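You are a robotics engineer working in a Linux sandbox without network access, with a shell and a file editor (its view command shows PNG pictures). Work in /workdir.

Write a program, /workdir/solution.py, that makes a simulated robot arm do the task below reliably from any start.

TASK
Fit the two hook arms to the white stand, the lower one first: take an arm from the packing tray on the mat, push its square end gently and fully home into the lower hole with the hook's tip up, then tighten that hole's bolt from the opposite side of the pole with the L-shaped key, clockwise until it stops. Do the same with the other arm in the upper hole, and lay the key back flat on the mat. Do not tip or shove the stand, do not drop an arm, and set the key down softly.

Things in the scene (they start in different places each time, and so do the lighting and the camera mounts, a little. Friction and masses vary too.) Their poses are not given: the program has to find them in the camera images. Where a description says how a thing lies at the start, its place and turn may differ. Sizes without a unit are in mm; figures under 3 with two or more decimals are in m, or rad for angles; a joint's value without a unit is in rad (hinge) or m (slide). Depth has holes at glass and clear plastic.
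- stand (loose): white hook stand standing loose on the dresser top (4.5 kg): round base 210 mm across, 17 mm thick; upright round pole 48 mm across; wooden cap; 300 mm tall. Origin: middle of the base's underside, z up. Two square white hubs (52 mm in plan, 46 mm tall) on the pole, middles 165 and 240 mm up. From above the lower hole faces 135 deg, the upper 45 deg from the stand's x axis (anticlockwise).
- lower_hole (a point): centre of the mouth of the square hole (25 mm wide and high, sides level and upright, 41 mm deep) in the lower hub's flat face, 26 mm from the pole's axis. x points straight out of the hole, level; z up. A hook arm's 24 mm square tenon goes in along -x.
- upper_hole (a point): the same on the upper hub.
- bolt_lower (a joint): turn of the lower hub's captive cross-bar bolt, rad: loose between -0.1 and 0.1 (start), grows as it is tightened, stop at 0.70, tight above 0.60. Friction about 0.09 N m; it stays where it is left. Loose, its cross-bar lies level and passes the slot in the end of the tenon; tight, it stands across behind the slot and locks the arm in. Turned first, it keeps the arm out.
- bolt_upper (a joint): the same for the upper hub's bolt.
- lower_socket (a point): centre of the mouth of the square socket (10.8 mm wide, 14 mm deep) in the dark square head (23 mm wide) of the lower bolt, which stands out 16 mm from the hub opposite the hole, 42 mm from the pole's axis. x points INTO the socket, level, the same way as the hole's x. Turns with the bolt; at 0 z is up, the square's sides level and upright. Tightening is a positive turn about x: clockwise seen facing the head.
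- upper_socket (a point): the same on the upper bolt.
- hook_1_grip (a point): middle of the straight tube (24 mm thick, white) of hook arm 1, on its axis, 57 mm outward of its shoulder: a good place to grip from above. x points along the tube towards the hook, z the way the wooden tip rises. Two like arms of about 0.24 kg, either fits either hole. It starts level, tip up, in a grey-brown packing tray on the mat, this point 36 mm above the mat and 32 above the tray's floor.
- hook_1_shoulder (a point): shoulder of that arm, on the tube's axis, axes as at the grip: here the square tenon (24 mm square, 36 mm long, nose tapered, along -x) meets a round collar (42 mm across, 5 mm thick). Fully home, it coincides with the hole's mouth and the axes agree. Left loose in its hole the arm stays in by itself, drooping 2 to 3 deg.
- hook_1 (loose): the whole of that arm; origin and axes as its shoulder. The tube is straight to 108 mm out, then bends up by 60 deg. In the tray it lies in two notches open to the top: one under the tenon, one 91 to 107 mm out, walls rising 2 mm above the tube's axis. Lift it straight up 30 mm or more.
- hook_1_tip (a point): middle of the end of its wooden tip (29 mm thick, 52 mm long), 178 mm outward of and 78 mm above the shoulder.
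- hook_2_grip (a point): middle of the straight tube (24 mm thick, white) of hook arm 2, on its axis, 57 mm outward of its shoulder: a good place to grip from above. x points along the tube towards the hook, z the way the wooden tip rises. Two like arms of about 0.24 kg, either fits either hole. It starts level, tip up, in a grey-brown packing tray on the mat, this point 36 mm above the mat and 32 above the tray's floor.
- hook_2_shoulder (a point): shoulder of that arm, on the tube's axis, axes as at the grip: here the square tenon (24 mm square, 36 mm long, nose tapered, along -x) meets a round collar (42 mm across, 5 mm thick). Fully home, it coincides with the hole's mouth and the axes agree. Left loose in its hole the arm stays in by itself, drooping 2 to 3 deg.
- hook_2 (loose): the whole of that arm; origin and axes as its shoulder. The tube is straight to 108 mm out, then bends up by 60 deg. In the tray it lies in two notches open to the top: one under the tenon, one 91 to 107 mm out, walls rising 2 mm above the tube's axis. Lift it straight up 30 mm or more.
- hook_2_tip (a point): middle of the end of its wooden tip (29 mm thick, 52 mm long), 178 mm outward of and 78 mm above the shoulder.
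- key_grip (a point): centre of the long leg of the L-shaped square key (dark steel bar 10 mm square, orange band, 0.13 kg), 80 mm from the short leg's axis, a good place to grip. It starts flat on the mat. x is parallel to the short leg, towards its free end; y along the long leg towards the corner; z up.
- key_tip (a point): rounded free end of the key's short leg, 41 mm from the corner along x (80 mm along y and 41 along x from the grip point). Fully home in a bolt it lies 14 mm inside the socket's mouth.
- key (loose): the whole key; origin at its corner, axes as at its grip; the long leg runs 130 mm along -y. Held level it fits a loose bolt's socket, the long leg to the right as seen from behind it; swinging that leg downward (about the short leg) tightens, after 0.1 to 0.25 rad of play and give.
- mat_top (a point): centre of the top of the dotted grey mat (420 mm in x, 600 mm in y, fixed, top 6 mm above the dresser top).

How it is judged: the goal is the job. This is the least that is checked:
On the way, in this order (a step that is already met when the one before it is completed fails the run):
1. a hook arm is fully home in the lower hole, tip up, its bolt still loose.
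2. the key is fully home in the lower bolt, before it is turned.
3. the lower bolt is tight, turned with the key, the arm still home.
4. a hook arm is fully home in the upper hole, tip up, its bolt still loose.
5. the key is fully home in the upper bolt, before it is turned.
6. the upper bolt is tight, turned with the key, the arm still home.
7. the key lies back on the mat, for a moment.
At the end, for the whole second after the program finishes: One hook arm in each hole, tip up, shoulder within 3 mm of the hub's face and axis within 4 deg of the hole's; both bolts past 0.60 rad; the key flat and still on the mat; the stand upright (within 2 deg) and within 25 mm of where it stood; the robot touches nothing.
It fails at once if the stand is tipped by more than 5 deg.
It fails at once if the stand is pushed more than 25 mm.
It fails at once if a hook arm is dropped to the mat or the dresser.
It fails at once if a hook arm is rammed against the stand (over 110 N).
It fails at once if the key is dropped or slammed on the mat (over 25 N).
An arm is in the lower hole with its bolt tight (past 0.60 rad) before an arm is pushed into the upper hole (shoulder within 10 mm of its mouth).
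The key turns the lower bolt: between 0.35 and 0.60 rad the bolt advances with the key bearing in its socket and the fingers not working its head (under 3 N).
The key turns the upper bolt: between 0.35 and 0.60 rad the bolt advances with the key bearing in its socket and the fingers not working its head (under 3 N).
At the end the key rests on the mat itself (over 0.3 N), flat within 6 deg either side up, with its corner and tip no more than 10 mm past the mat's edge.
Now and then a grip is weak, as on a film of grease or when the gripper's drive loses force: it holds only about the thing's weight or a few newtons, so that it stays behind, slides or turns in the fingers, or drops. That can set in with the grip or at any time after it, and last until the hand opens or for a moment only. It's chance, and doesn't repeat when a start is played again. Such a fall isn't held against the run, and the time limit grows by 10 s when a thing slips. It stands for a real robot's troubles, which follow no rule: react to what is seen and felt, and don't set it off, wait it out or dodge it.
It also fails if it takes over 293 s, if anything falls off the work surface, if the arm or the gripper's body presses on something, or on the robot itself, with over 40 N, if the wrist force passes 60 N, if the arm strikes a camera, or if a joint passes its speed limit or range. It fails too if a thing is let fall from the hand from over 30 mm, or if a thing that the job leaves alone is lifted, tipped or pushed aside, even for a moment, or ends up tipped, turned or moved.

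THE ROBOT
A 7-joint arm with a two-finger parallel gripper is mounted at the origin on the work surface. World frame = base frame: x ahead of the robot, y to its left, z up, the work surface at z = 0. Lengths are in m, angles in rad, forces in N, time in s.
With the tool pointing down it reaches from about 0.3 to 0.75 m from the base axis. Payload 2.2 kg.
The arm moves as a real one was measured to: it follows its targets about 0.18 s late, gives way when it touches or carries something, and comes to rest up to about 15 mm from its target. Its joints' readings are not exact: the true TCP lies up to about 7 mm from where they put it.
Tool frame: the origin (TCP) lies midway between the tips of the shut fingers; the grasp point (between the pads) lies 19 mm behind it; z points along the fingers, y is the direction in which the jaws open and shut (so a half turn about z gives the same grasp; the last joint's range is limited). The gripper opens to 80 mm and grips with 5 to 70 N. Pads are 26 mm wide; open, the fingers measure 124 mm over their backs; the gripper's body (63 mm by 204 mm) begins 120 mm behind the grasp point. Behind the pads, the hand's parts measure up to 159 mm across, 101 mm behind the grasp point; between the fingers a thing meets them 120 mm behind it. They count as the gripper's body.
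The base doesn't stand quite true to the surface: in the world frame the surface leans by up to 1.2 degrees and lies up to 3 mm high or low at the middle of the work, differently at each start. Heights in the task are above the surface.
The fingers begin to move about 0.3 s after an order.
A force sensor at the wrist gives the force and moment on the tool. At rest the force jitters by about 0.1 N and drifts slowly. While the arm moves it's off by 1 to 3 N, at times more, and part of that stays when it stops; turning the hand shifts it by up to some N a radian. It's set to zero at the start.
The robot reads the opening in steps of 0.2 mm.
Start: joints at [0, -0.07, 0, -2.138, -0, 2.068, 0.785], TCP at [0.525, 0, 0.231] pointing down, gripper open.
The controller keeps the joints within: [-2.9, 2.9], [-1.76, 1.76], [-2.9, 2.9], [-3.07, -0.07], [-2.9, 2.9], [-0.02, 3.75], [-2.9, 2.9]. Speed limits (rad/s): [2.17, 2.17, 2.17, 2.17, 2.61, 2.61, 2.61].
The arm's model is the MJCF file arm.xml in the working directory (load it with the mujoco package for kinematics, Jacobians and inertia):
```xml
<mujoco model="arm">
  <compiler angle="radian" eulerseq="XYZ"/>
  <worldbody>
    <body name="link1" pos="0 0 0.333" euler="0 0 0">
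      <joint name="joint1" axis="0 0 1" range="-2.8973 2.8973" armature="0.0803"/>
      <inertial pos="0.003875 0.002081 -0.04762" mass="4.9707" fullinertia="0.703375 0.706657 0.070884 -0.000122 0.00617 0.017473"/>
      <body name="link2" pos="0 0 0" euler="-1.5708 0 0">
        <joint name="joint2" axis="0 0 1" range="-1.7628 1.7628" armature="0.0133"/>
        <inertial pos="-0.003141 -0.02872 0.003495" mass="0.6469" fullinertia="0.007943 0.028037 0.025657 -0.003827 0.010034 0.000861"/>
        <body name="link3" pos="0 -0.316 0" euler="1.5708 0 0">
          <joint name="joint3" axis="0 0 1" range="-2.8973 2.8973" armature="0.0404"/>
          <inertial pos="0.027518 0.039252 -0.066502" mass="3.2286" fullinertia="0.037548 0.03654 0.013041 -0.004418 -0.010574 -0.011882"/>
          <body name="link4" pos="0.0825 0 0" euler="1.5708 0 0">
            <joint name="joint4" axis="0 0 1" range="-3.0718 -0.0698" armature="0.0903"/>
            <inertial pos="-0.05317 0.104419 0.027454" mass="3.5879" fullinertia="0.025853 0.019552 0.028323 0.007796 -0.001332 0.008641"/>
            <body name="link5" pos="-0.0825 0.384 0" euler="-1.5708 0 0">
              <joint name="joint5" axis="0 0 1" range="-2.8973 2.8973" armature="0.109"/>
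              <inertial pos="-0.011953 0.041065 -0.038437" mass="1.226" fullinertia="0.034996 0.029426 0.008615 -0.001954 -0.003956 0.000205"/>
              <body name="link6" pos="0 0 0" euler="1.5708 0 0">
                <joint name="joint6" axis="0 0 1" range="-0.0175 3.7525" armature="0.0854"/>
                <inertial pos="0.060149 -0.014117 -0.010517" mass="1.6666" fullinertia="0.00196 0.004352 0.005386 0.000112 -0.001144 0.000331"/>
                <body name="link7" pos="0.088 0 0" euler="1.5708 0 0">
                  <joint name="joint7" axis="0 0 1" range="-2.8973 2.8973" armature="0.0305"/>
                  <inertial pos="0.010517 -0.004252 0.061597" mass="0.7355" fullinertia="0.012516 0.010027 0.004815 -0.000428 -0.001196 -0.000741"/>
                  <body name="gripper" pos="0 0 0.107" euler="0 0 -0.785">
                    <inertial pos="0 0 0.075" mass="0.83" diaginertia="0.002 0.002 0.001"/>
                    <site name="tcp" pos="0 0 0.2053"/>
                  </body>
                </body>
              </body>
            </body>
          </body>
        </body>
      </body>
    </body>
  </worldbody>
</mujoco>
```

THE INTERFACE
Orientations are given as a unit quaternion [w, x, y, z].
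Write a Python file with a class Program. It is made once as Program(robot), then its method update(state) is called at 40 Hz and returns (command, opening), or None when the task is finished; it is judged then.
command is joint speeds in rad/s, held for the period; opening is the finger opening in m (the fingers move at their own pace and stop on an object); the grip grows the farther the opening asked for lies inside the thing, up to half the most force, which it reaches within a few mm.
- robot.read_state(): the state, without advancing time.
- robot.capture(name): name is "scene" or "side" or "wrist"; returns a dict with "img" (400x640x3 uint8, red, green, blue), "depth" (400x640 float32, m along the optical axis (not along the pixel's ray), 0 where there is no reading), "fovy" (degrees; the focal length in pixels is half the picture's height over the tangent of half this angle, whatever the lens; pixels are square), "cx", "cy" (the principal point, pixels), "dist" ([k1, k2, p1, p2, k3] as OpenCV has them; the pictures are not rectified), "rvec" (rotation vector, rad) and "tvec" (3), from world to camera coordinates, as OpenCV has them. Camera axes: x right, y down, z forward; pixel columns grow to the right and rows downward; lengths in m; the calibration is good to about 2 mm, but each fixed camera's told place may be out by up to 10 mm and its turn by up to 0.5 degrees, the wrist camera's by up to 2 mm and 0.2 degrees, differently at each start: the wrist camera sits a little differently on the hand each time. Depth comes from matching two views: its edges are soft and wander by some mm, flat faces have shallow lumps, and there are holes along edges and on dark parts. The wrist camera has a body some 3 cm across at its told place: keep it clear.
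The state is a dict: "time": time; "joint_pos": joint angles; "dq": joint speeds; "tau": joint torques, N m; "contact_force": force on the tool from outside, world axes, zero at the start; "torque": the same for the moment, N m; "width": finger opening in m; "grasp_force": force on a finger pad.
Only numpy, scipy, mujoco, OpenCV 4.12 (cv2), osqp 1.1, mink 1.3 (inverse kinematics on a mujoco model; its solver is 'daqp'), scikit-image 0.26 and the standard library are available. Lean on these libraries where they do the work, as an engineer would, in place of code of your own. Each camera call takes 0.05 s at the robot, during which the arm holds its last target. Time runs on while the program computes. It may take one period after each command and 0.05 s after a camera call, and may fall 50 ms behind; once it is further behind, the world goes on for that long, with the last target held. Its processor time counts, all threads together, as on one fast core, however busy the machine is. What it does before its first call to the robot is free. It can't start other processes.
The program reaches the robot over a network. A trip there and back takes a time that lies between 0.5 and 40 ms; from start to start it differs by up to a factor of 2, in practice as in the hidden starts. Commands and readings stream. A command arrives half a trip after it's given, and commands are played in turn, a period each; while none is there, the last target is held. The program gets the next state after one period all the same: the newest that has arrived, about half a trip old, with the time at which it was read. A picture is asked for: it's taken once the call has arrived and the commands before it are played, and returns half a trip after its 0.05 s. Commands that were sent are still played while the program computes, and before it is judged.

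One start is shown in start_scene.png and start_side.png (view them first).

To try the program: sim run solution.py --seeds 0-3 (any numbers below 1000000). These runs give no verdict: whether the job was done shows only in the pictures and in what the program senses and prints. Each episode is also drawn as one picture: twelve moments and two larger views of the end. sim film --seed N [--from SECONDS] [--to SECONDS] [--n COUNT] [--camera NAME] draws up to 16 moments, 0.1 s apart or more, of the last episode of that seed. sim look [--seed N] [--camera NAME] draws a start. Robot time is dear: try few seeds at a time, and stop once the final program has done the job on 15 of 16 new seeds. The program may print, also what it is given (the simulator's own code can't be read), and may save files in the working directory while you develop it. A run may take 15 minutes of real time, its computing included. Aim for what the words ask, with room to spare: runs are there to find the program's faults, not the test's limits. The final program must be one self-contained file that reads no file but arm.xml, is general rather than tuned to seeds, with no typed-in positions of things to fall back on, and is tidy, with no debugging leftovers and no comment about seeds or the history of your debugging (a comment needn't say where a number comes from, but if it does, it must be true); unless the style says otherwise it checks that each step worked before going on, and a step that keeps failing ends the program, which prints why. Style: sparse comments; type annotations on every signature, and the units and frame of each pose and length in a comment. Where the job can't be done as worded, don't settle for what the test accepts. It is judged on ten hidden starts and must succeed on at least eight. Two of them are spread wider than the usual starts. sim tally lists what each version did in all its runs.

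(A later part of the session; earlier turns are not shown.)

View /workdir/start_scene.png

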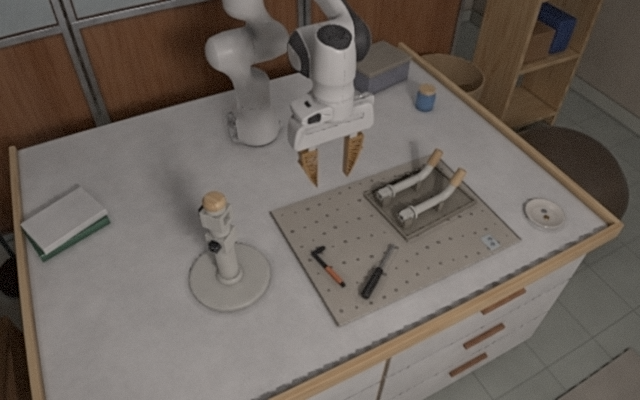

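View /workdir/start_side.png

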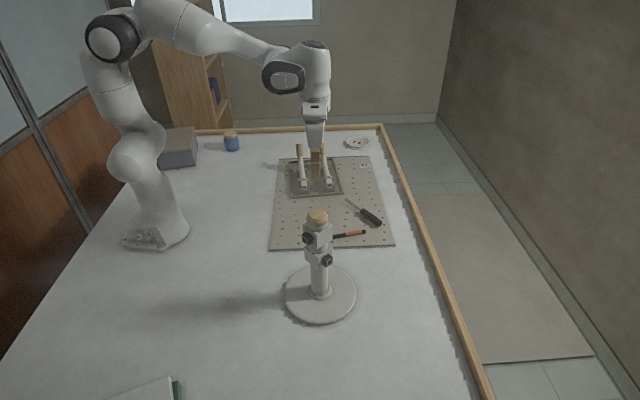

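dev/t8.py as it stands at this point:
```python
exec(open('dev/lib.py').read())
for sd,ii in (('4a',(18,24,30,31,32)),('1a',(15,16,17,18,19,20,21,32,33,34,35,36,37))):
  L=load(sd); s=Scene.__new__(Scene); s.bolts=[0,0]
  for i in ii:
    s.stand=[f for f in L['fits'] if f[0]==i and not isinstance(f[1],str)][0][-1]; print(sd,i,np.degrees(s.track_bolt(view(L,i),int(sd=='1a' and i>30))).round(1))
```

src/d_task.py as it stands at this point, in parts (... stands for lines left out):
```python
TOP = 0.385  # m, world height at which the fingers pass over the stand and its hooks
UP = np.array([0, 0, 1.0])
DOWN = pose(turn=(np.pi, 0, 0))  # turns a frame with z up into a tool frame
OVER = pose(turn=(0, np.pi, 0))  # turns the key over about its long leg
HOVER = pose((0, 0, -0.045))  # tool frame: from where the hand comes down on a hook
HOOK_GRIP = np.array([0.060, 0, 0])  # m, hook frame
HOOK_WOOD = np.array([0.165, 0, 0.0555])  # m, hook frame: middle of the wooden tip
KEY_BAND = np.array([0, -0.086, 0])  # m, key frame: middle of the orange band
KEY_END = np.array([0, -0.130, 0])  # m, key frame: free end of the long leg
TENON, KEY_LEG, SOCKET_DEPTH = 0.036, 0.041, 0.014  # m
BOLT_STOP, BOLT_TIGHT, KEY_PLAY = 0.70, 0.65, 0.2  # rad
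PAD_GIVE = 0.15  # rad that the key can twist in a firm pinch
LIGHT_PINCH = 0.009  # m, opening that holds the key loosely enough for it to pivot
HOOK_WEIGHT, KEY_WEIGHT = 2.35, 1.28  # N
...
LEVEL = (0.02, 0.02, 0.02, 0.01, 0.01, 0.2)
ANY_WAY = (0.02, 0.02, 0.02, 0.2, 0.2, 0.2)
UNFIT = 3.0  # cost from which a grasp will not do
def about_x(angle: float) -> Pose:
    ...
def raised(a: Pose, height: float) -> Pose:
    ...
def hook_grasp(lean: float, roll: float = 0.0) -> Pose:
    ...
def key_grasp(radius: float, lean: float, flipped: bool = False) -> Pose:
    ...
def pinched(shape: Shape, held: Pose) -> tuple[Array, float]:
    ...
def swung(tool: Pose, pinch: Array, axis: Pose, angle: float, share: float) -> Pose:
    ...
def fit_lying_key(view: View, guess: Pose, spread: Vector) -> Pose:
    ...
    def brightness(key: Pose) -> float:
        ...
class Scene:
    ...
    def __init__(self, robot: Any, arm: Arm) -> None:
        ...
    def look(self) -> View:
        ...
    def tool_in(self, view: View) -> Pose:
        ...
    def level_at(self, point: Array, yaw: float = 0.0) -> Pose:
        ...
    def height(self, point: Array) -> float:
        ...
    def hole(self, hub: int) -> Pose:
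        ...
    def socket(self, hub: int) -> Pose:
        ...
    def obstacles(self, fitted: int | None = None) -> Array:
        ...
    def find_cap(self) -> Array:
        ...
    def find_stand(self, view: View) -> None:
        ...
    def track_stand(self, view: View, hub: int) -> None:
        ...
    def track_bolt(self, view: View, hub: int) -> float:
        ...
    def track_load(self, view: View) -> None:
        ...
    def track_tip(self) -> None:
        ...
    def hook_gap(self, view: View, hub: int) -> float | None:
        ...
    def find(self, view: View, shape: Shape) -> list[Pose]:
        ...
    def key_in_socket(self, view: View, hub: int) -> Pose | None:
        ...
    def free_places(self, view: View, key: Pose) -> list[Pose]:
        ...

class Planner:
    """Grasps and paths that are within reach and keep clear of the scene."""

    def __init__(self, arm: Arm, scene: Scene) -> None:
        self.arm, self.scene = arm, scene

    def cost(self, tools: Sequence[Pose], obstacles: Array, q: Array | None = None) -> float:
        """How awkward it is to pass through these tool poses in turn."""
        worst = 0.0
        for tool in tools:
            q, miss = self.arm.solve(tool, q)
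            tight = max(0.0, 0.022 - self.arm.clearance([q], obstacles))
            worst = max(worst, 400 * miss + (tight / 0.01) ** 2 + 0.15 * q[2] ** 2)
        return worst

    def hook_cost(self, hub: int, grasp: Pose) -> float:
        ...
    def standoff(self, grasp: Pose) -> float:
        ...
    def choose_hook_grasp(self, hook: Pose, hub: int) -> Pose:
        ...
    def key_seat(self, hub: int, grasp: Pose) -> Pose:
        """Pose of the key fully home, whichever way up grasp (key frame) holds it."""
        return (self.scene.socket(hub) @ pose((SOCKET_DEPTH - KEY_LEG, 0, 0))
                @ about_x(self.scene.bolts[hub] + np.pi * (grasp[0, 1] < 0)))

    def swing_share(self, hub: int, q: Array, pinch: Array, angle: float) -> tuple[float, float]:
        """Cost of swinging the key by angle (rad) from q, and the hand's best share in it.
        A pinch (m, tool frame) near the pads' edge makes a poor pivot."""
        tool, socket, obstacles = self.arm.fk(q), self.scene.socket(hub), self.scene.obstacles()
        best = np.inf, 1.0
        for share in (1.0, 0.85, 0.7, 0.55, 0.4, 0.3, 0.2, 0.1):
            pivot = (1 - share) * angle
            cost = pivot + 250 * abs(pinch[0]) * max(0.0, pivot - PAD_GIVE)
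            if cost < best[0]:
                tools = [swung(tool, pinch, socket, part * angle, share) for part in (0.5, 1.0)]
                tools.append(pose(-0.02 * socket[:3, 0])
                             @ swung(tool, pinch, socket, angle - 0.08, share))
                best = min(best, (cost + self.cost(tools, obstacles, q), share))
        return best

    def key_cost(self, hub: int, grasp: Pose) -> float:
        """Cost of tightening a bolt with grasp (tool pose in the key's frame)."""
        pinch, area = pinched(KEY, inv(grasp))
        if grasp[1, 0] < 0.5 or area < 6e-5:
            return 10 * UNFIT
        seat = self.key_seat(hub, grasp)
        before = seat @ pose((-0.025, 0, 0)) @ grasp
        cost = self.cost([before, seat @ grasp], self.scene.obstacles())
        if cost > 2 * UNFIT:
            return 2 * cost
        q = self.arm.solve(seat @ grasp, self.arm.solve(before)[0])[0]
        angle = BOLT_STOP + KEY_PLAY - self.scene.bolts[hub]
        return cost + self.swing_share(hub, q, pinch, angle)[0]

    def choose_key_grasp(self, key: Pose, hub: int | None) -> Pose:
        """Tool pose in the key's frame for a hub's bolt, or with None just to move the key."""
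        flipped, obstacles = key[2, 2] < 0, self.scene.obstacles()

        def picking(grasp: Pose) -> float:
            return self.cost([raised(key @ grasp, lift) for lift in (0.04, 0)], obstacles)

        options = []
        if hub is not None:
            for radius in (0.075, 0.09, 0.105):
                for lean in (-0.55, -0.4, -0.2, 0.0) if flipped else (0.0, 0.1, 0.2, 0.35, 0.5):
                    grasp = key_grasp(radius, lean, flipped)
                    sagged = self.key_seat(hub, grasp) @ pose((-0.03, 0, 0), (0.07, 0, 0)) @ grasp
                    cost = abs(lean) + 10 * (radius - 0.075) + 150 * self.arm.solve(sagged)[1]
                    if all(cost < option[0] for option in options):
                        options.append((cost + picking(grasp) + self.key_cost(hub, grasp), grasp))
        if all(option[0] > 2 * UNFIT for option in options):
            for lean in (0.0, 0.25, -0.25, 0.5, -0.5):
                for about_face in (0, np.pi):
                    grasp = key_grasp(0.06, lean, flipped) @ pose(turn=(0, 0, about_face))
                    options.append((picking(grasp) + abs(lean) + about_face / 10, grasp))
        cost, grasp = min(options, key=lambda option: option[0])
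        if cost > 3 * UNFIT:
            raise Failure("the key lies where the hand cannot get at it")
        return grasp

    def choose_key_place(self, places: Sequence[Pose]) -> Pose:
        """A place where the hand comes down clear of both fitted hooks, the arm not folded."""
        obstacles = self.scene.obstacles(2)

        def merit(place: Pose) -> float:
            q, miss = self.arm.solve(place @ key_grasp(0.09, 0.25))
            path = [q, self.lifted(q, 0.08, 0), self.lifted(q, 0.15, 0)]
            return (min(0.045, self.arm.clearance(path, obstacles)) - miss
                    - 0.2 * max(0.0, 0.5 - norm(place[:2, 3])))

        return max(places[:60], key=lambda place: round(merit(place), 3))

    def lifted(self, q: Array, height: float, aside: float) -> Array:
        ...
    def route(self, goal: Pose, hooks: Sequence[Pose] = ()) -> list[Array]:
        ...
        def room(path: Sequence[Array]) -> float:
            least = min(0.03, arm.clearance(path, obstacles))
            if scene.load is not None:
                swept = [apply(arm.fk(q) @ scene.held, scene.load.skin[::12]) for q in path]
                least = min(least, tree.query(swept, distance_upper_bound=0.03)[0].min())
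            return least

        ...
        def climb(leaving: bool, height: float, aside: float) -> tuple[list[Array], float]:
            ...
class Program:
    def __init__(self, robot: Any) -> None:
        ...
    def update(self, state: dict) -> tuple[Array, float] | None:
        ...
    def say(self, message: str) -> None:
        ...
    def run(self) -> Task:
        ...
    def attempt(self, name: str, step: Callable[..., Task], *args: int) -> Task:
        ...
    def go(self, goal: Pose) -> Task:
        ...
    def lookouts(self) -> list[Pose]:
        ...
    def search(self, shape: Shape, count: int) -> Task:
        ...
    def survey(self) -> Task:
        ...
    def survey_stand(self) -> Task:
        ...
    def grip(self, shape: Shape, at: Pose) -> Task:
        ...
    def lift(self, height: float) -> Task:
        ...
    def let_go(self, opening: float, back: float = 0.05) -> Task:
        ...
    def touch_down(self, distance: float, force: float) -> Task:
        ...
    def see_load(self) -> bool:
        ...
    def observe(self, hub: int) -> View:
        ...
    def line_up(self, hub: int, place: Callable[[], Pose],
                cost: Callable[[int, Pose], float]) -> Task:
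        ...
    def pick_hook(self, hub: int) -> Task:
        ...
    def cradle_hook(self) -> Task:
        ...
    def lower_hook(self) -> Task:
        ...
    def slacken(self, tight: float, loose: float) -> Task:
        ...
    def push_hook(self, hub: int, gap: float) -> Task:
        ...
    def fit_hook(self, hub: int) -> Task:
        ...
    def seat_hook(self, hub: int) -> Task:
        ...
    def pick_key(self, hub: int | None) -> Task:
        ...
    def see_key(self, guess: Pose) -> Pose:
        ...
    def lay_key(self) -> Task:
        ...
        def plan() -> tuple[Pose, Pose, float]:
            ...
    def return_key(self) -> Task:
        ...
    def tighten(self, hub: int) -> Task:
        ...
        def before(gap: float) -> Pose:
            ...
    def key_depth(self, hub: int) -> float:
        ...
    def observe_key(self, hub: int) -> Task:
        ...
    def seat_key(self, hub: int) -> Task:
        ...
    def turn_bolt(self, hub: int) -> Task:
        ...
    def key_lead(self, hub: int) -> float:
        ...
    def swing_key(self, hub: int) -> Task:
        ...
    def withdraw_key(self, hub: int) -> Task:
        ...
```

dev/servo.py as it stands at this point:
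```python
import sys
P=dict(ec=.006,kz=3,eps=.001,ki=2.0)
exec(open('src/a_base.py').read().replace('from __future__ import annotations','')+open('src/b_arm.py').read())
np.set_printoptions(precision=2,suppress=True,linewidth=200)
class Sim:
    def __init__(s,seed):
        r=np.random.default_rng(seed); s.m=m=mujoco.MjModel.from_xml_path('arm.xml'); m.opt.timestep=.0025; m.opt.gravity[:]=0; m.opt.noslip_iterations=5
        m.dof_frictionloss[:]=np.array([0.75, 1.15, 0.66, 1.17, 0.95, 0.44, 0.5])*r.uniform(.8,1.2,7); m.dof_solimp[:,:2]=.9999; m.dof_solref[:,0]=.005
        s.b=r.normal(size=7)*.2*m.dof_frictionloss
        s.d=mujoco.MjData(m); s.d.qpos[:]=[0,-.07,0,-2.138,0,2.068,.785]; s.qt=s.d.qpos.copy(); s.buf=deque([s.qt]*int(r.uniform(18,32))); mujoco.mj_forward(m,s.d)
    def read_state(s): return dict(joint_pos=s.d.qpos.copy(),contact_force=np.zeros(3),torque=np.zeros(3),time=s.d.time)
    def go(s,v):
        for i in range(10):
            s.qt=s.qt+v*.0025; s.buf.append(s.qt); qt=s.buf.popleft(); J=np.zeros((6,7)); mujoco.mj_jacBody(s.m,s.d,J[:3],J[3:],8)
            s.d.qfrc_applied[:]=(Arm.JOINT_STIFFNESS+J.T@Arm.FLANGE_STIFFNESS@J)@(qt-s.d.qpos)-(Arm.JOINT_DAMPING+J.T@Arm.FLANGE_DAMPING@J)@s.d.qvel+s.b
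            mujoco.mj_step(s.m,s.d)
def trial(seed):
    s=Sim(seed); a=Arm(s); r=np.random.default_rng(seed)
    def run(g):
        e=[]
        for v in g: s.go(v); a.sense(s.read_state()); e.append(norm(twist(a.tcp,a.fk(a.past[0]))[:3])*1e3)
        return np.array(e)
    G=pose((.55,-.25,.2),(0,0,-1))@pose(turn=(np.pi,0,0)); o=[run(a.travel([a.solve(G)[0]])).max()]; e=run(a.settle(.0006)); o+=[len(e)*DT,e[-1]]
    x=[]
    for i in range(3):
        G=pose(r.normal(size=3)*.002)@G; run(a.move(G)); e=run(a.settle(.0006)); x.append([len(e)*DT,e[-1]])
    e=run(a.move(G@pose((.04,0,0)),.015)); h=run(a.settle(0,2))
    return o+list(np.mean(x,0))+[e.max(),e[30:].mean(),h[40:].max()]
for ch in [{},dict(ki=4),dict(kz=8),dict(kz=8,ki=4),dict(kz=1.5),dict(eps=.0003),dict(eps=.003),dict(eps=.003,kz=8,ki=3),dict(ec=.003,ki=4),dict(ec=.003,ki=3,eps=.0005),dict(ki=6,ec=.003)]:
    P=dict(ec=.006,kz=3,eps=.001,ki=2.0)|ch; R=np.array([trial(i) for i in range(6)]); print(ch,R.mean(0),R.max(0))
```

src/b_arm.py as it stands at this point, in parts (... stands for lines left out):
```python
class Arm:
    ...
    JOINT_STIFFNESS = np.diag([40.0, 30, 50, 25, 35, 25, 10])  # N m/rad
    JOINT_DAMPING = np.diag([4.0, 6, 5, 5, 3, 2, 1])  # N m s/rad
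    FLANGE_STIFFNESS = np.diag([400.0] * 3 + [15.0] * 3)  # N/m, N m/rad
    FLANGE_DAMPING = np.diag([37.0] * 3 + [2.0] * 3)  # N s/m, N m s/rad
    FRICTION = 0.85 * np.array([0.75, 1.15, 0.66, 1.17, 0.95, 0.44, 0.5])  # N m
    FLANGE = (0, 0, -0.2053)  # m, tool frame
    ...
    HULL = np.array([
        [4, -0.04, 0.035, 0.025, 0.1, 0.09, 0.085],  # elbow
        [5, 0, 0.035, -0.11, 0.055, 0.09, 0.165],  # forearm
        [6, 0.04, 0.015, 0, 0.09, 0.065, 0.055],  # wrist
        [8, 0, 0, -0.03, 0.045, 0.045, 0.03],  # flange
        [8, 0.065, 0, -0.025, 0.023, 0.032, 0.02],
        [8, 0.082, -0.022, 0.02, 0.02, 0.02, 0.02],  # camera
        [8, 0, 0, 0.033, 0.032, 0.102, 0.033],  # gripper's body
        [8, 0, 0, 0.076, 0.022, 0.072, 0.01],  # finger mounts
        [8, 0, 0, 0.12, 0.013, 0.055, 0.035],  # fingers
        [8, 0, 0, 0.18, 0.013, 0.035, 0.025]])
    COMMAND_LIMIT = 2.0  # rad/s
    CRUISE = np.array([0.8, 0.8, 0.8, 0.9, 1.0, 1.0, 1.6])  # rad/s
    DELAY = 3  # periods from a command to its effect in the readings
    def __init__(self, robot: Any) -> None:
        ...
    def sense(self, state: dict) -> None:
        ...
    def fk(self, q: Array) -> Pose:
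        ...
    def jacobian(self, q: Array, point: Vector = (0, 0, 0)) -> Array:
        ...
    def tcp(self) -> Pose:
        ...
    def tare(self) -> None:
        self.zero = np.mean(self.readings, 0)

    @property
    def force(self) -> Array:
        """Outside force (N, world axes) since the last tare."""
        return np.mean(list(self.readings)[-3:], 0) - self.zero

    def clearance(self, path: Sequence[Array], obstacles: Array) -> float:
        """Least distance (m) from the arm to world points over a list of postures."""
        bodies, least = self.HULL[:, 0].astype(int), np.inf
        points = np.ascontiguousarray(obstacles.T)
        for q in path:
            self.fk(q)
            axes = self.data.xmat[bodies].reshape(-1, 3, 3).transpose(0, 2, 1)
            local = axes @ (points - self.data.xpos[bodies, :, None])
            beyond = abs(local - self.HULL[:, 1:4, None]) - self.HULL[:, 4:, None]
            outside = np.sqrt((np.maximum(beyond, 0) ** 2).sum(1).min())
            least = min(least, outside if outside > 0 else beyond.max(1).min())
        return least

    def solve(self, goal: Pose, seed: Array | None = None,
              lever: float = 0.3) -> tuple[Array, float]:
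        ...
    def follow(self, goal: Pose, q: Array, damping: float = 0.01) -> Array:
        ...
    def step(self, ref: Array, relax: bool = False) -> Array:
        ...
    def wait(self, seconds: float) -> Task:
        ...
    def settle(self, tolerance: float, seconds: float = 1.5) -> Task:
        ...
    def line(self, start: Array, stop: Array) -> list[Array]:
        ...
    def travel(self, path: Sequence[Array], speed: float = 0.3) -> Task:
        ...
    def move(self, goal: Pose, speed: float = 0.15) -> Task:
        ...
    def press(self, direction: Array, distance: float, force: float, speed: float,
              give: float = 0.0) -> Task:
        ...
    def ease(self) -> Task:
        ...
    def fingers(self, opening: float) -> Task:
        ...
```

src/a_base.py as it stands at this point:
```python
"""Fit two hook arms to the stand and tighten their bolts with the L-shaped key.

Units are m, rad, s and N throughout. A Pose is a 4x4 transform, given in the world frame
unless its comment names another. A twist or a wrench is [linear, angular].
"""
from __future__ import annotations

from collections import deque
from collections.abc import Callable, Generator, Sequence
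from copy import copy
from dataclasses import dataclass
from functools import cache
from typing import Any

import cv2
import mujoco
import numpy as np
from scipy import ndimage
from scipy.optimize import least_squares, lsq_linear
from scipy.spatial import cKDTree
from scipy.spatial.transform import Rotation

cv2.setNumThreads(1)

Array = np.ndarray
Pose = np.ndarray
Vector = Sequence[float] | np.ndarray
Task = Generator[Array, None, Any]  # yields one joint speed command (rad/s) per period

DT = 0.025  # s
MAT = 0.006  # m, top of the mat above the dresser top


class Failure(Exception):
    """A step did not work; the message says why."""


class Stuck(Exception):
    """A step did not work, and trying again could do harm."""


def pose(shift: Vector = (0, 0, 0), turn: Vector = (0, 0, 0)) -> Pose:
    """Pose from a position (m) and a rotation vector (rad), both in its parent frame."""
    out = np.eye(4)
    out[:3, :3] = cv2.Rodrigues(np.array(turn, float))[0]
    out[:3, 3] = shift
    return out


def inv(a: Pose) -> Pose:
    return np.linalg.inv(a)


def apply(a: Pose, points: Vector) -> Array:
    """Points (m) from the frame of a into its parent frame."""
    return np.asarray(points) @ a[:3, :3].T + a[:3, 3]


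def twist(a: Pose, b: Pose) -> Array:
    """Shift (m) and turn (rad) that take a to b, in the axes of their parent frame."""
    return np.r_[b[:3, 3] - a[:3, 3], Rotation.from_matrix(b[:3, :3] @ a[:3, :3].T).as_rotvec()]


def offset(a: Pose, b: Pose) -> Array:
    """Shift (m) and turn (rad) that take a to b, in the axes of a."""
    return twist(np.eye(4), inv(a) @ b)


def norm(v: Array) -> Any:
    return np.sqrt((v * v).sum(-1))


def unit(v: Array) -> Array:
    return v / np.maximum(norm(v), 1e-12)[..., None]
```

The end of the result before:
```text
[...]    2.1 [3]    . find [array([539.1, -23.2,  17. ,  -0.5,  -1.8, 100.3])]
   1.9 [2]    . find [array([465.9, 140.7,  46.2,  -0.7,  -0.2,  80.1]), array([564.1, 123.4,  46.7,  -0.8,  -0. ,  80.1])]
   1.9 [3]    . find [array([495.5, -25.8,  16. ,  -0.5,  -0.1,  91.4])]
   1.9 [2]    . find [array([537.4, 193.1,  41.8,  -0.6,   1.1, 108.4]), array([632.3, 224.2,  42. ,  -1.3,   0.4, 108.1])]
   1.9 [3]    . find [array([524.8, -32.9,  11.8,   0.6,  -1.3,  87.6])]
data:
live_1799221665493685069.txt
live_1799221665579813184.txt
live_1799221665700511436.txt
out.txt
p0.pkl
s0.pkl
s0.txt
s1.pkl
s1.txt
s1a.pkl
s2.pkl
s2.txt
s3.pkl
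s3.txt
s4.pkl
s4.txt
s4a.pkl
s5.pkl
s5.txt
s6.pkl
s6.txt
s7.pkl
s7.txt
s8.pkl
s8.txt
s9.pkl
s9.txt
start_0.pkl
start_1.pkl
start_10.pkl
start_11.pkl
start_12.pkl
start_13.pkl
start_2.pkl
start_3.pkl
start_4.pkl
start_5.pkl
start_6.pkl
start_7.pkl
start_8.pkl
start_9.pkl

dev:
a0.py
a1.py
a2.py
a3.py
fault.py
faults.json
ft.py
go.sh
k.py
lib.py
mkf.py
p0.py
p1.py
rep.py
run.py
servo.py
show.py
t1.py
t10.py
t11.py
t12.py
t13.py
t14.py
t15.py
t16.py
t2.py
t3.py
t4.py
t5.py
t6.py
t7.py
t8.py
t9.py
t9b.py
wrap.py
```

```bash
cd /workdir && cat > dev/t17.py <<'E'
exec(open('dev/lib.py').read())
from multiprocessing import Pool
L=load(9); a,s,p,key,pl=mkscene(L); H=list(s.hooks)
def job(c):
    x,y,w=c
    s.stand=pose((x,y,0),(0,0,np.radians(w))); out=[]
    for h in(0,1):
        s.fitted=h; s.hooks=H[h+1:]
        g=p.choose_hook_grasp(H[h],h); out.append(p.hook_cost(h,g))
        s.fitted=h+1
        k=p.choose_key_place(pl)
        try: g=p.choose_key_grasp(k,h); out.append(p.key_cost(h,g))
        except Failure: out.append(-1)
    return c,np.array(out)
C=[(x,y,w) for x in(.42,.48,.54,.6,.66) for y in(-.23,-.3,-.38) for w in(-25,-15,0,15,25)]
for c,o in Pool(4).map(job,C): print(c,o,'<<<' if o.max()>3 or o.min()<0 else '')
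E
time python dev/t17.py
```

```text
(0.42, -0.23, -25) [0.   0.58 0.09 0.  ] 
(0.42, -0.23, -15) [0.   0.42 0.22 0.  ] 
(0.42, -0.23, 0) [0.04 0.23 0.37 0.  ] 
(0.42, -0.23, 15) [0.12 0.22 0.   0.  ] 
(0.42, -0.23, 25) [0.09 0.23 0.01 0.01] 
(0.42, -0.3, -25) [0.   0.44 0.2  0.  ] 
(0.42, -0.3, -15) [0.   0.26 0.26 0.  ] 
(0.42, -0.3, 0) [0.05 0.2  0.24 0.14] 
(0.42, -0.3, 15) [0.08 0.2  0.   0.  ] 
(0.42, -0.3, 25) [0.01 0.22 0.   0.14] 
(0.42, -0.38, -25) [0.   0.42 0.21 0.  ] 
(0.42, -0.38, -15) [0.   0.2  0.14 0.14] 
(0.42, -0.38, 0) [0.   0.17 0.06 0.3 ] 
(0.42, -0.38, 15) [0.   0.17 0.   0.43] 
(0.42, -0.38, 25) [0.   0.19 0.   0.44] 
(0.48, -0.23, -25) [0.   0.52 0.07 0.  ] 
(0.48, -0.23, -15) [0.   0.48 0.19 0.  ] 
(0.48, -0.23, 0) [0.   0.22 0.21 0.14] 
(0.48, -0.23, 15) [0.02 0.19 0.15 0.14] 
(0.48, -0.23, 25) [0.01 0.19 0.08 0.27] 
(0.48, -0.3, -25) [0.   0.75 0.14 0.  ] 
(0.48, -0.3, -15) [0.   0.42 0.22 0.  ] 
(0.48, -0.3, 0) [0.   0.18 0.12 0.14] 
(0.48, -0.3, 15) [0.   0.17 0.02 0.3 ] 
(0.48, -0.3, 25) [0.   0.17 0.   0.43] 
(0.48, -0.38, -25) [0.   0.73 0.33 0.14] 
(0.48, -0.38, -15) [0.   0.44 0.13 0.14] 
(0.48, -0.38, 0) [0.   0.14 0.03 0.47] 
(0.48, -0.38, 15) [0.   0.13 0.   0.59] 
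(0.48, -0.38, 25) [0.   0.14 0.   0.69] 
(0.54, -0.23, -25) [0.   0.8  0.08 0.  ] 
(0.54, -0.23, -15) [0.   0.79 0.16 0.  ] 
(0.54, -0.23, 0) [0.   0.34 0.15 0.14] 
(0.54, -0.23, 15) [0.   0.16 0.06 0.43] 
(0.54, -0.23, 25) [0.   0.15 0.   0.14] 
(0.54, -0.3, -25) [0.   1.04 0.2  0.27] 
(0.54, -0.3, -15) [0.   0.76 0.23 0.3 ] 
(0.54, -0.3, 0) [0.   0.4  0.08 0.14] 
(0.54, -0.3, 15) [0.   0.13 0.01 0.59] 
(0.54, -0.3, 25) [0.   0.13 0.   0.69] 
(0.54, -0.38, -25) [0.   1.03 0.34 0.14] 
(0.54, -0.38, -15) [0.   0.75 0.17 0.69] 
(0.54, -0.38, 0) [0.   0.47 0.02 0.69] 
(0.54, -0.38, 15) [0.   0.09 0.   0.97] 
(0.54, -0.38, 25) [0.   0.1  0.   0.91] 
(0.6, -0.23, -25) [0.   1.15 0.09 0.14] 
(0.6, -0.23, -15) [0.   1.05 0.29 0.3 ] 
(0.6, -0.23, 0) [0.   0.66 0.17 0.47] 
(0.6, -0.23, 15) [0.   0.36 0.03 0.69] 
(0.6, -0.23, 25) [0.   0.11 0.   0.69] 
(0.6, -0.3, -25) [0.   4.14 0.24 0.14] <<<
(0.6, -0.3, -15) [0.   1.69 0.23 0.59] 
(0.6, -0.3, 0) [0.   0.78 0.09 0.69] 
(0.6, -0.3, 15) [0.   0.33 0.   0.97] 
(0.6, -0.3, 25) [0.   0.08 0.   0.91] 
(0.6, -0.38, -25) [ 0.   30.44  5.01  0.69] <<<
(0.6, -0.38, -15) [ 0.   27.47  0.14  0.97] <<<
(0.6, -0.38, 0) [ 0.   19.66  0.    0.96] <<<
(0.6, -0.38, 15) [0.   3.7  0.   1.65] <<<
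(0.6, -0.38, 25) [0.   0.01 0.   1.47] 
(0.66, -0.23, -25) [ 0.   24.36  0.69  0.14] <<<
(0.66, -0.23, -15) [ 0.   24.37  1.01  0.69] <<<
(0.66, -0.23, 0) [ 0.   17.37  0.21  0.72] <<<
(0.66, -0.23, 15) [0.   3.26 0.01 0.96] <<<
(0.66, -0.23, 25) [0.   0.99 0.   1.03] 
(0.66, -0.3, -25) [ 0.   51.87 34.67  0.69] <<<
(0.66, -0.3, -15) [ 0.   40.43 30.2   0.75] <<<
(0.66, -0.3, 0) [ 0.   35.36  0.02  0.96] <<<
(0.66, -0.3, 15) [ 0.   26.46  0.    1.31] <<<
(0.66, -0.3, 25) [ 0.   19.11  0.    2.37] <<<
(0.66, -0.38, -25) [ 0.   72.73 41.96  0.96] <<<
(0.66, -0.38, -15) [ 0.   64.11 33.44  1.31] <<<
(0.66, -0.38, 0) [ 0.   59.27  3.35  3.89] <<<
(0.66, -0.38, 15) [ 0.   45.6   0.    4.52] <<<
(0.66, -0.38, 25) [ 0.   34.93  0.   44.3 ] <<<

real	2m5.781s
user	7m36.832s
sys	0m0.347s
```

```bash
cd /workdir && python - <<'E'
exec(open('dev/rep.py').read())
rep('src/d_task.py','''        self.arm, self.scene = arm, scene

    def cost(''','''        self.arm, self.scene = arm, scene
        self.key_start = 0.0  # rad below level at which the long leg enters a bolt at zero

    def cost(''',
'''about_x(self.scene.bolts[hub] + np.pi * (grasp[0, 1] < 0)))''','''about_x(self.key_start + self.scene.bolts[hub] + np.pi * (grasp[0, 1] < 0)))''')
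E
cat > dev/t18.py <<'E'
exec(open('dev/lib.py').read())
from multiprocessing import Pool
L=load(9); a,s,p,key,pl=mkscene(L); H=list(s.hooks)
def job(c):
    x,y,w=c
    s.stand=pose((x,y,0),(0,0,np.radians(w))); out=[]; p.key_start=-np.pi/2
    for h in(0,1):
        s.fitted=h+1; s.hooks=H[h+1:]
        out+=[p.key_cost(h,key_grasp(.075,l)) for l in(-.4,-.2,0,.2)]
    return c,np.array(out),a.solve(p.key_seat(0,key_grasp(.075,-.2))@key_grasp(.075,-.2))[0]
C=[(x,y,w) for x in(.54,.6,.66) for y in(-.23,-.3,-.38) for w in(-25,-15,0,15,25)]
for c,o,q in Pool(4).map(job,C): print(c,o,q)
E
time python dev/t18.py
```

```text
(0.54, -0.23, -25) [11.18 10.03 26.06 10.79  0.32  0.31  0.52 38.44] [-0.9   0.19  0.   -2.3   1.71  1.92  1.44]
(0.54, -0.23, -15) [11.18 10.03 77.28 10.79  0.32  0.31  0.52 50.51] [-1.07  0.31  0.16 -2.14  1.51  1.85  1.5 ]
(0.54, -0.23, 0) [11.18 10.03 12.47 10.79  0.32  0.31  0.52 16.01] [-0.92  0.5   0.   -1.85  1.34  1.62  1.58]
(0.54, -0.23, 15) [ 11.18  10.03  12.47  10.79  20.74  63.43 106.07   6.45] [-0.89  0.71  0.   -1.5   1.19  1.41  1.65]
(0.54, -0.23, 25) [11.18 10.03 12.47 10.79 13.78 51.23 81.09  5.93] [-0.88  0.87  0.04 -1.22  1.1   1.27  1.72]
(0.54, -0.3, -25) [11.18 10.03 61.33 10.79  0.32  0.31  0.52 44.43] [-1.03  0.33  0.05 -2.11  1.61  1.88  1.51]
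(0.54, -0.3, -15) [11.18 10.03 12.47 10.79  0.32  0.31  0.52 58.01] [-1.38  0.48  0.43 -1.93  1.33  1.89  1.59]
(0.54, -0.3, 0) [11.18 10.03 12.47 10.79 16.99 55.54  5.33 17.45] [-1.    0.65  0.01 -1.6   1.28  1.54  1.65]
(0.54, -0.3, 15) [11.18 10.03 12.47 10.79 18.76 59.45 94.47  6.35] [-0.96  0.91  0.   -1.16  1.17  1.3   1.76]
(0.54, -0.3, 25) [11.63 13.05 15.48 22.16  1.12  0.92 62.4   5.83] [-0.93  1.23  0.   -0.62  1.18  1.09  1.93]
(0.54, -0.38, -25) [11.18 10.03 12.47 10.79  0.32  0.31  0.52 51.85] [-1.2   0.5   0.16 -1.86  1.48  1.87  1.6 ]
(0.54, -0.38, -15) [11.18 10.03 12.47 10.79  0.32  0.31  0.52 20.58] [-1.08  0.63  0.01 -1.64  1.39  1.68  1.67]
(0.54, -0.38, 0) [ 11.18  10.03  12.47  10.79  19.9   63.2  120.74  18.36] [-1.07  0.89  0.02 -1.21  1.25  1.45  1.79]
(0.54, -0.38, 15) [18.6  25.13 31.22 39.16  1.97  1.77 75.15  5.96] [-1.35  1.52  1.33 -0.58  0.    1.36  2.21]
(0.54, -0.38, 25) [53.36 66.71 74.14 78.78  1.14  0.59 39.31  5.83] [-1.32  1.5   1.31 -0.58  0.    1.29  2.18]
(0.6, -0.23, -25) [11.18 10.03 22.54 10.79  0.32  0.31  0.52 32.1 ] [-0.95  0.29  0.16 -2.17  1.75  2.03  1.47]
(0.6, -0.23, -15) [11.18 10.03 77.21 10.79  0.32  0.31  0.52 46.04] [-1.12  0.42  0.32 -2.    1.51  1.97  1.55]
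(0.6, -0.23, 0) [11.18 10.03 12.47 10.79  0.32  0.31  0.52 19.77] [-0.84  0.6   0.   -1.69  1.38  1.66  1.64]
(0.6, -0.23, 15) [ 11.18  10.03  12.47  10.79  20.63  63.94 129.06  17.26] [-0.89  0.84  0.11 -1.29  1.18  1.47  1.76]
(0.6, -0.23, 25) [11.18 10.1  13.51 14.49 16.49 56.16 89.08 10.53] [-0.85  1.08  0.1  -0.88  1.12  1.28  1.88]
(0.6, -0.3, -25) [11.18 10.03 58.6  10.79  0.32  0.31  0.52 38.19] [-1.09  0.42  0.22 -1.98  1.62  2.01  1.54]
(0.6, -0.3, -15) [11.18 10.03 12.47 10.79  0.32  0.31  0.52 53.75] [-0.99  0.54  0.09 -1.79  1.48  1.84  1.62]
(0.6, -0.3, 0) [11.18 10.03 12.47 10.79  0.32  0.31  0.52 20.44] [-0.96  0.76  0.06 -1.42  1.3   1.61  1.74]
(0.6, -0.3, 15) [ 11.24  10.36  14.63  13.79  18.8   61.9  101.08   6.49] [-0.91  1.11  0.03 -0.83  1.22  1.32  1.91]
(0.6, -0.3, 25) [31.85 39.66 47.02 56.04  1.92  1.01 69.8   5.83] [-1.19  1.52  1.33 -0.58  0.    1.37  2.21]
(0.6, -0.38, -25) [11.18 10.03 95.27 10.79  0.32  0.31  0.52 46.24] [-0.98  0.57  0.   -1.73  1.58  1.88  1.65]
(0.6, -0.38, -15) [11.18 10.03 12.47 10.79  0.32  0.31  0.52 22.43] [-1.06  0.72  0.1  -1.49  1.39  1.77  1.74]
(0.6, -0.38, 0) [11.18 10.03 12.56 12.34 15.58 56.86 21.33 20.1 ] [-1.04  1.04  0.09 -0.97  1.23  1.5   1.9 ]
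(0.6, -0.38, 15) [47.37 56.69 63.18 68.56  5.33 49.81 81.17  6.08] [-1.28  1.52  1.34 -0.58  0.    1.48  2.23]
(0.6, -0.38, 25) [83.86 88.99 92.73 97.25  1.8   0.8  45.65  5.83] [-1.26  1.51  1.32 -0.58  0.    1.41  2.2 ]
(0.66, -0.23, -25) [11.18 10.05 24.55 10.79  0.32  0.31  0.52 30.28] [-0.72  0.39  0.   -2.01  1.82  2.06  1.52]
(0.66, -0.23, -15) [11.18 10.03 78.7  10.79  0.32  0.31  0.52 40.68] [-0.98  0.52  0.28 -1.83  1.54  2.02  1.6 ]
(0.66, -0.23, 0) [11.18 10.03 12.47 10.79  0.32  0.31  0.52 21.81] [-0.86  0.72  0.13 -1.5   1.35  1.75  1.73]
(0.66, -0.23, 15) [ 11.18  10.03  12.55  12.2   17.61  60.32 109.96  19.5 ] [-0.82  1.03  0.11 -0.97  1.2   1.48  1.9 ]
(0.66, -0.23, 25) [25.75 31.85 38.01 46.46 15.19 56.72 92.08  6.41] [-1.07  1.53  1.34 -0.58  0.    1.48  2.24]
(0.66, -0.3, -25) [11.18 10.04 59.87 10.79  0.32  0.31  0.52 30.98] [-1.01  0.52  0.24 -1.83  1.64  2.09  1.59]
(0.66, -0.3, -15) [11.18 10.03 12.47 10.79  0.32  0.31  0.52 49.86] [-1.09  0.67  0.32 -1.63  1.4   1.99  1.7 ]
(0.66, -0.3, 0) [11.18 10.03 12.47 10.79  0.32  0.31  0.52 21.96] [-0.86  0.9   0.02 -1.19  1.36  1.62  1.83]
(0.66, -0.3, 15) [ 27.03  32.5   38.44  44.36  14.54  58.25 102.17  10.4 ] [-1.15  1.53  1.35 -0.58  0.    1.56  2.26]
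(0.66, -0.3, 25) [65.97 73.88 80.23 84.16  3.05 43.75 72.64  5.97] [-1.13  1.52  1.34 -0.58  0.    1.49  2.23]
(0.66, -0.38, -25) [11.18 10.03 96.94 10.79  0.32  0.31  0.52 38.63] [-1.13  0.7   0.31 -1.57  1.46  2.07  1.71]
(0.66, -0.38, -15) [11.18 10.03 12.47 10.79  0.32  0.31  0.52 14.2 ] [-1.16  0.87  0.37 -1.31  1.23  1.94  1.84]
(0.66, -0.38, 0) [17.28 19.42 24.03 30.11  0.32 45.7   5.75 21.45] [-1.24  1.54  1.36 -0.58  0.01  1.71  2.29]
(0.66, -0.38, 15) [77.53 83.01 85.93 90.88  3.64 48.64 83.6   8.2 ] [-1.22  1.53  1.35 -0.58  0.    1.6   2.25]
(0.66, -0.38, 25) [104.45 108.29 112.31 117.07   1.94   1.78  48.42   5.83] [-1.2   1.51  1.33 -0.58  0.    1.53  2.21]

real	0m18.555s
user	1m2.385s
sys	0m0.313s
```

```bash
cd /workdir && cat > dev/t19.py <<'E'
exec(open('dev/lib.py').read())
L=load(9); a,s,p,key,pl=mkscene(L); H=list(s.hooks)
s.stand=pose((.63,-.33,0),(0,0,np.radians(-15))); p.key_start=-np.pi/2; s.fitted=1; s.hooks=H[1:]
for r in(.06,.075,.09):
  for l in(-.4,-.2,0,.2):
    g=key_grasp(r,l); out=[]
    for t in(0,.45,.9):
        q,m=a.solve(p.key_seat(0,g)@about_x(t)@g); out.append((parts(a,q,s.obstacles())[2:],round(m*1e3)))
    print(r,l,out)
E
python dev/t19.py
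```

```text
0.06 -0.4 [([216, 160, 174, 151, 94, 75, 9, 8], 0), ([175, 119, 138, 123, 52, 32, -7, 8], 0), ([152, 97, 105, 85, 29, 13, -4, 9], 0)]
0.06 -0.2 [([216, 160, 174, 152, 93, 73, 9, 8], 0), ([178, 122, 146, 123, 55, 36, -8, 8], 0), ([145, 90, 103, 88, 22, 2, -11, 8], 0)]
0.06 0 [([216, 160, 168, 143, 93, 73, 10, 8], 0), ([183, 126, 142, 124, 60, 43, -3, 8], 0), ([143, 87, 105, 98, 20, 0, -12, 7], 0)]
0.06 0.2 [([180, 157, 128, 106, 98, 78, 15, 7], 0), ([189, 133, 148, 130, 66, 46, -4, 8], 0), ([150, 94, 120, 102, 27, 7, -11, 7], 0)]
0.075 -0.4 [([222, 166, 177, 151, 99, 80, 15, 8], 0), ([181, 125, 139, 119, 58, 38, -10, 8], 0), ([158, 102, 110, 86, 38, 21, 8, 13], 0)]
0.075 -0.2 [([219, 163, 174, 149, 96, 76, 12, 8], 0), ([181, 125, 142, 120, 58, 38, -5, 8], 0), ([148, 93, 102, 85, 25, 6, -6, 10], 0)]
0.075 0 [([216, 160, 171, 146, 93, 73, 10, 8], 0), ([183, 126, 140, 118, 60, 40, -9, 7], 0), ([143, 87, 100, 89, 20, 0, -11, 8], 0)]
0.075 0.2 [([188, 163, 138, 117, 95, 75, 12, 7], 0), ([186, 130, 142, 122, 63, 43, -3, 8], 0), ([147, 91, 110, 94, 24, 4, -11, 8], 0)]
0.09 -0.4 [([228, 171, 181, 152, 105, 85, 19, 8], 0), ([186, 131, 141, 118, 63, 43, -8, 7], 0), ([164, 109, 116, 89, 47, 32, 14, 26], 0)]
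0.09 -0.2 [([222, 166, 174, 147, 99, 79, 15, 8], 0), ([184, 128, 140, 120, 61, 41, -10, 8], 0), ([151, 96, 104, 82, 29, 17, 8, 17], 0)]
0.09 0 [([216, 160, 169, 143, 93, 73, 10, 8], 0), ([183, 126, 139, 114, 60, 40, -7, 8], 0), ([143, 87, 97, 82, 20, 0, -6, 13], 0)]
0.09 0.2 [([197, 160, 149, 129, 92, 72, 11, 8], 0), ([183, 128, 136, 115, 60, 40, -8, 8], 0), ([144, 88, 102, 89, 21, 1, -11, 11], 0)]
```

```bash
cd /workdir && python - <<'E'
exec(open('dev/rep.py').read())
rep('src/b_arm.py','''    def clearance(self, path: Sequence[Array], obstacles: Array) -> float:
        """Least distance (m) from the arm to world points over a list of postures."""
        bodies, least = self.HULL[:, 0].astype(int), np.inf
''','''    def clearance(self, path: Sequence[Array], obstacles: Array, shut: bool = False) -> float:
        """Least distance (m) from the arm to world points over a list of postures."""
        bodies, halves, least = self.HULL[:, 0].astype(int), self.HULL[:, 4:].copy(), np.inf
        halves[-2:, 1] -= 0.022 * shut  # the fingers are slimmer when shut
''','self.HULL[:, 1:4, None]) - self.HULL[:, 4:, None]','self.HULL[:, 1:4, None]) - halves[:, :, None]')
rep('src/d_task.py','''    def cost(self, tools: Sequence[Pose], obstacles: Array, q: Array | None = None) -> float:
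''','''    def cost(self, tools: Sequence[Pose], obstacles: Array, q: Array | None = None,
             shut: bool = False) -> float:
''','0.022 - self.arm.clearance([q], obstacles))','0.022 - self.arm.clearance([q], obstacles, shut))',
'self.cost(tools, obstacles, q), share','self.cost(tools, obstacles, q, shut=True), share',
'self.cost([before, seat @ grasp], self.scene.obstacles())','self.cost([before, seat @ grasp], self.scene.obstacles(), shut=True)',
'arm.clearance(path, obstacles))\n            if scene.load','arm.clearance(path, obstacles, scene.load is KEY))\n            if scene.load')
cut('src/d_task.py','    def choose_key_grasp','    def choose_key_place','''    def choose_key_grasp(self, key: Pose, hub: int | None) -> Pose:
        """Tool pose in the key's frame for a hub's bolt, or with None just to move the key.
        Also sets key_start: a bolt too far off for a level leg is begun with the leg upright."""
        flipped, obstacles = key[2, 2] < 0, self.scene.obstacles()

        def picking(grasp: Pose) -> float:
            return self.cost([raised(key @ grasp, lift) for lift in (0.04, 0)], obstacles)

        ways = {0.0: (0.0, 0.1, 0.2, 0.35, 0.5), -np.pi / 2: (-0.2, -0.3, -0.4)}  # start: leans
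        if flipped:
            ways = {0.0: (-0.55, -0.4, -0.2, 0.0)}
        options = []
        for start, leans in ways.items() if hub is not None else ():
            self.key_start = start
            for radius, lean in product((0.075, 0.09, 0.105), leans):
                grasp = key_grasp(radius, lean, flipped)
                sagged = self.key_seat(hub, grasp) @ pose((-0.03, 0, 0), (0.07, 0, 0)) @ grasp
                cost = (abs(lean) + abs(start) / 3 + 10 * (radius - 0.075)
                        + 150 * self.arm.solve(sagged)[1])
                if all(cost < option[0] for option in options):
                    options.append((cost + picking(grasp) + self.key_cost(hub, grasp), grasp, start))
        if all(option[0] > 2 * UNFIT for option in options):
            for lean, about_face in product((0.0, 0.25, -0.25, 0.5, -0.5), (0, np.pi)):
                grasp = key_grasp(0.06, lean, flipped) @ pose(turn=(0, 0, about_face))
                options.append((picking(grasp) + abs(lean) + about_face / 10, grasp, 0.0))
        cost, grasp, self.key_start = min(options, key=lambda option: option[0])
        if cost > 3 * UNFIT:
            raise Failure("the key lies where the hand cannot get at it")
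        return grasp

''')
rep('src/a_base.py','from functools import cache\n','from functools import cache\nfrom itertools import product\n')
rep('dev/t17.py','out.append(p.key_cost(h,g))','out+=[p.key_cost(h,g),p.key_start,g[1,2]]','in(.42,.48,.54,.6,.66)','in(.54,.6,.63,.66)'," or o.min()<0","")
E
time python dev/t17.py
```

```text
(0.54, -0.23, -25) [ 0.    0.8   0.   -0.    0.08  0.    0.   -0.1 ] 
(0.54, -0.23, -15) [ 0.    0.79  0.   -0.    0.16  0.    0.   -0.2 ] 
(0.54, -0.23, 0) [ 0.    0.34  0.   -0.    0.15  0.14  0.   -0.2 ] 
(0.54, -0.23, 15) [ 0.    0.16  0.   -0.    0.06  0.41  0.   -0.  ] 
(0.54, -0.23, 25) [ 0.    0.15  0.   -0.    0.    0.14  0.   -0.34] 
(0.54, -0.3, -25) [ 0.    1.03  0.   -0.    0.2   0.27  0.   -0.  ] 
(0.54, -0.3, -15) [ 0.    0.76  0.   -0.    0.23  0.3   0.   -0.1 ] 
(0.54, -0.3, 0) [ 0.    0.4   0.   -0.    0.08  0.14  0.   -0.34] 
(0.54, -0.3, 15) [ 0.    0.13  0.   -0.    0.01  0.54  0.   -0.  ] 
(0.54, -0.3, 25) [ 0.    0.13  0.   -0.    0.    0.63  0.   -0.  ] 
(0.54, -0.38, -25) [ 0.    1.03  0.   -0.1   0.34  0.14  0.   -0.34] 
(0.54, -0.38, -15) [ 0.    0.74  0.   -0.    0.17  0.63  0.   -0.  ] 
(0.54, -0.38, 0) [ 0.    0.47  0.   -0.    0.02  0.63  0.   -0.  ] 
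(0.54, -0.38, 15) [ 0.    0.09  0.   -0.    0.    0.72  0.   -0.  ] 
(0.54, -0.38, 25) [ 0.    0.1   0.   -0.    0.    0.73  0.   -0.1 ] 
(0.6, -0.23, -25) [ 0.    1.15  0.   -0.1   0.09  0.14  0.   -0.1 ] 
(0.6, -0.23, -15) [ 0.    1.05  0.   -0.1   0.29  0.3   0.   -0.1 ] 
(0.6, -0.23, 0) [ 0.    0.66  0.   -0.    0.17  0.54  0.   -0.  ] 
(0.6, -0.23, 15) [ 0.    0.36  0.   -0.    0.03  0.63  0.   -0.  ] 
(0.6, -0.23, 25) [ 0.    0.11  0.   -0.    0.    0.63  0.   -0.  ] 
(0.6, -0.3, -25) [ 0.    1.44 -1.57  0.3   0.24  0.14  0.   -0.34] 
(0.6, -0.3, -15) [ 0.    1.69  0.   -0.2   0.23  0.54  0.   -0.  ] 
(0.6, -0.3, 0) [ 0.    0.78  0.   -0.1   0.09  0.63  0.   -0.  ] 
(0.6, -0.3, 15) [ 0.    0.33  0.   -0.    0.    0.72  0.   -0.  ] 
(0.6, -0.3, 25) [ 0.    0.08  0.   -0.    0.    0.73  0.   -0.1 ] 
(0.6, -0.38, -25) [ 0.    1.44 -1.57  0.3   5.01  0.63  0.   -0.  ] <<<
(0.6, -0.38, -15) [ 0.    1.44 -1.57  0.3   0.14  0.72  0.   -0.  ] 
(0.6, -0.38, 0) [ 0.    1.44 -1.57  0.3   0.    0.96  0.   -0.1 ] 
(0.6, -0.38, 15) [ 0.    3.7   0.   -0.2   0.    1.54  0.   -0.2 ] <<<
(0.6, -0.38, 25) [ 0.    0.01  0.   -0.    0.    0.53 -1.57  0.2 ] 
(0.63, -0.23, -25) [ 0.    2.26  0.   -0.2   0.24  0.    0.   -0.34] 
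(0.63, -0.23, -15) [ 0.    1.44 -1.57  0.3   0.32  0.14  0.   -0.34] 
(0.63, -0.23, 0) [ 0.    0.82  0.   -0.1   0.12  0.63  0.   -0.  ] 
(0.63, -0.23, 15) [ 0.    0.59  0.   -0.    0.02  0.72  0.   -0.  ] 
(0.63, -0.23, 25) [ 0.    0.2   0.   -0.    0.    0.72  0.   -0.  ] 
(0.63, -0.3, -25) [ 0.    1.44 -1.57  0.3   0.32  0.54  0.   -0.  ] 
(0.63, -0.3, -15) [ 0.    1.46 -1.57  0.3   0.22  0.63  0.   -0.  ] 
(0.63, -0.3, 0) [ 0.    1.44 -1.57  0.3   0.05  0.72  0.   -0.  ] 
(0.63, -0.3, 15) [ 0.    1.45  0.   -0.2   0.    0.96  0.   -0.1 ] 
(0.63, -0.3, 25) [ 0.    0.22  0.   -0.    0.    1.03  0.   -0.2 ] 
(0.63, -0.38, -25) [ 0.    1.45 -1.57  0.3  34.97  0.72  0.   -0.  ] <<<
(0.63, -0.38, -15) [ 0.    1.44 -1.57  0.3   3.61  0.   -1.57  0.2 ] <<<
(0.63, -0.38, 0) [ 0.   38.33  0.   -0.    0.06  0.   -1.57  0.39] <<<
(0.63, -0.38, 15) [ 0.   28.68  0.   -0.    0.    0.43 -1.57  0.39] <<<
(0.63, -0.38, 25) [ 0.   20.14  0.   -0.    0.    0.53 -1.57  0.2 ] <<<
(0.66, -0.23, -25) [ 0.   24.36  0.   -0.    0.69  0.14  0.   -0.34] <<<
(0.66, -0.23, -15) [ 0.    1.37 -1.57  0.39  1.01  0.63  0.   -0.  ] 
(0.66, -0.23, 0) [ 0.    1.44 -1.57  0.3   0.21  0.72  0.   -0.  ] 
(0.66, -0.23, 15) [ 0.    1.44 -1.57  0.3   0.01  0.49  0.   -0.48] 
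(0.66, -0.23, 25) [ 0.    0.99  0.   -0.2   0.    1.03  0.   -0.2 ] 
(0.66, -0.3, -25) [ 0.    1.44 -1.57  0.3  34.67  0.63  0.   -0.  ] <<<
(0.66, -0.3, -15) [ 0.    1.45 -1.57  0.3  30.2   0.72  0.   -0.  ] <<<
(0.66, -0.3, 0) [ 0.    1.45 -1.57  0.3   0.02  0.   -1.57  0.2 ] 
(0.66, -0.3, 15) [ 0.   26.46  0.   -0.    0.    1.31  0.   -0.48] <<<
(0.66, -0.3, 25) [ 0.   19.11  0.   -0.    0.    2.08  0.   -0.48] <<<
(0.66, -0.38, -25) [ 0.    1.45 -1.57  0.3  41.96  0.   -1.57  0.2 ] <<<
(0.66, -0.38, -15) [ 0.    1.59 -1.57  0.2  33.44  0.   -1.57  0.2 ] <<<
(0.66, -0.38, 0) [ 0.   59.27  0.   -0.    3.35  0.   -1.57  0.39] <<<
(0.66, -0.38, 15) [ 0.   45.6   0.   -0.    0.    0.16 -1.57  0.39] <<<
(0.66, -0.38, 25) [ 0.   34.93  0.   -0.    0.    0.54 -1.57  0.2 ] <<<

real	2m19.712s
user	8m30.022s
sys	0m0.353s
```

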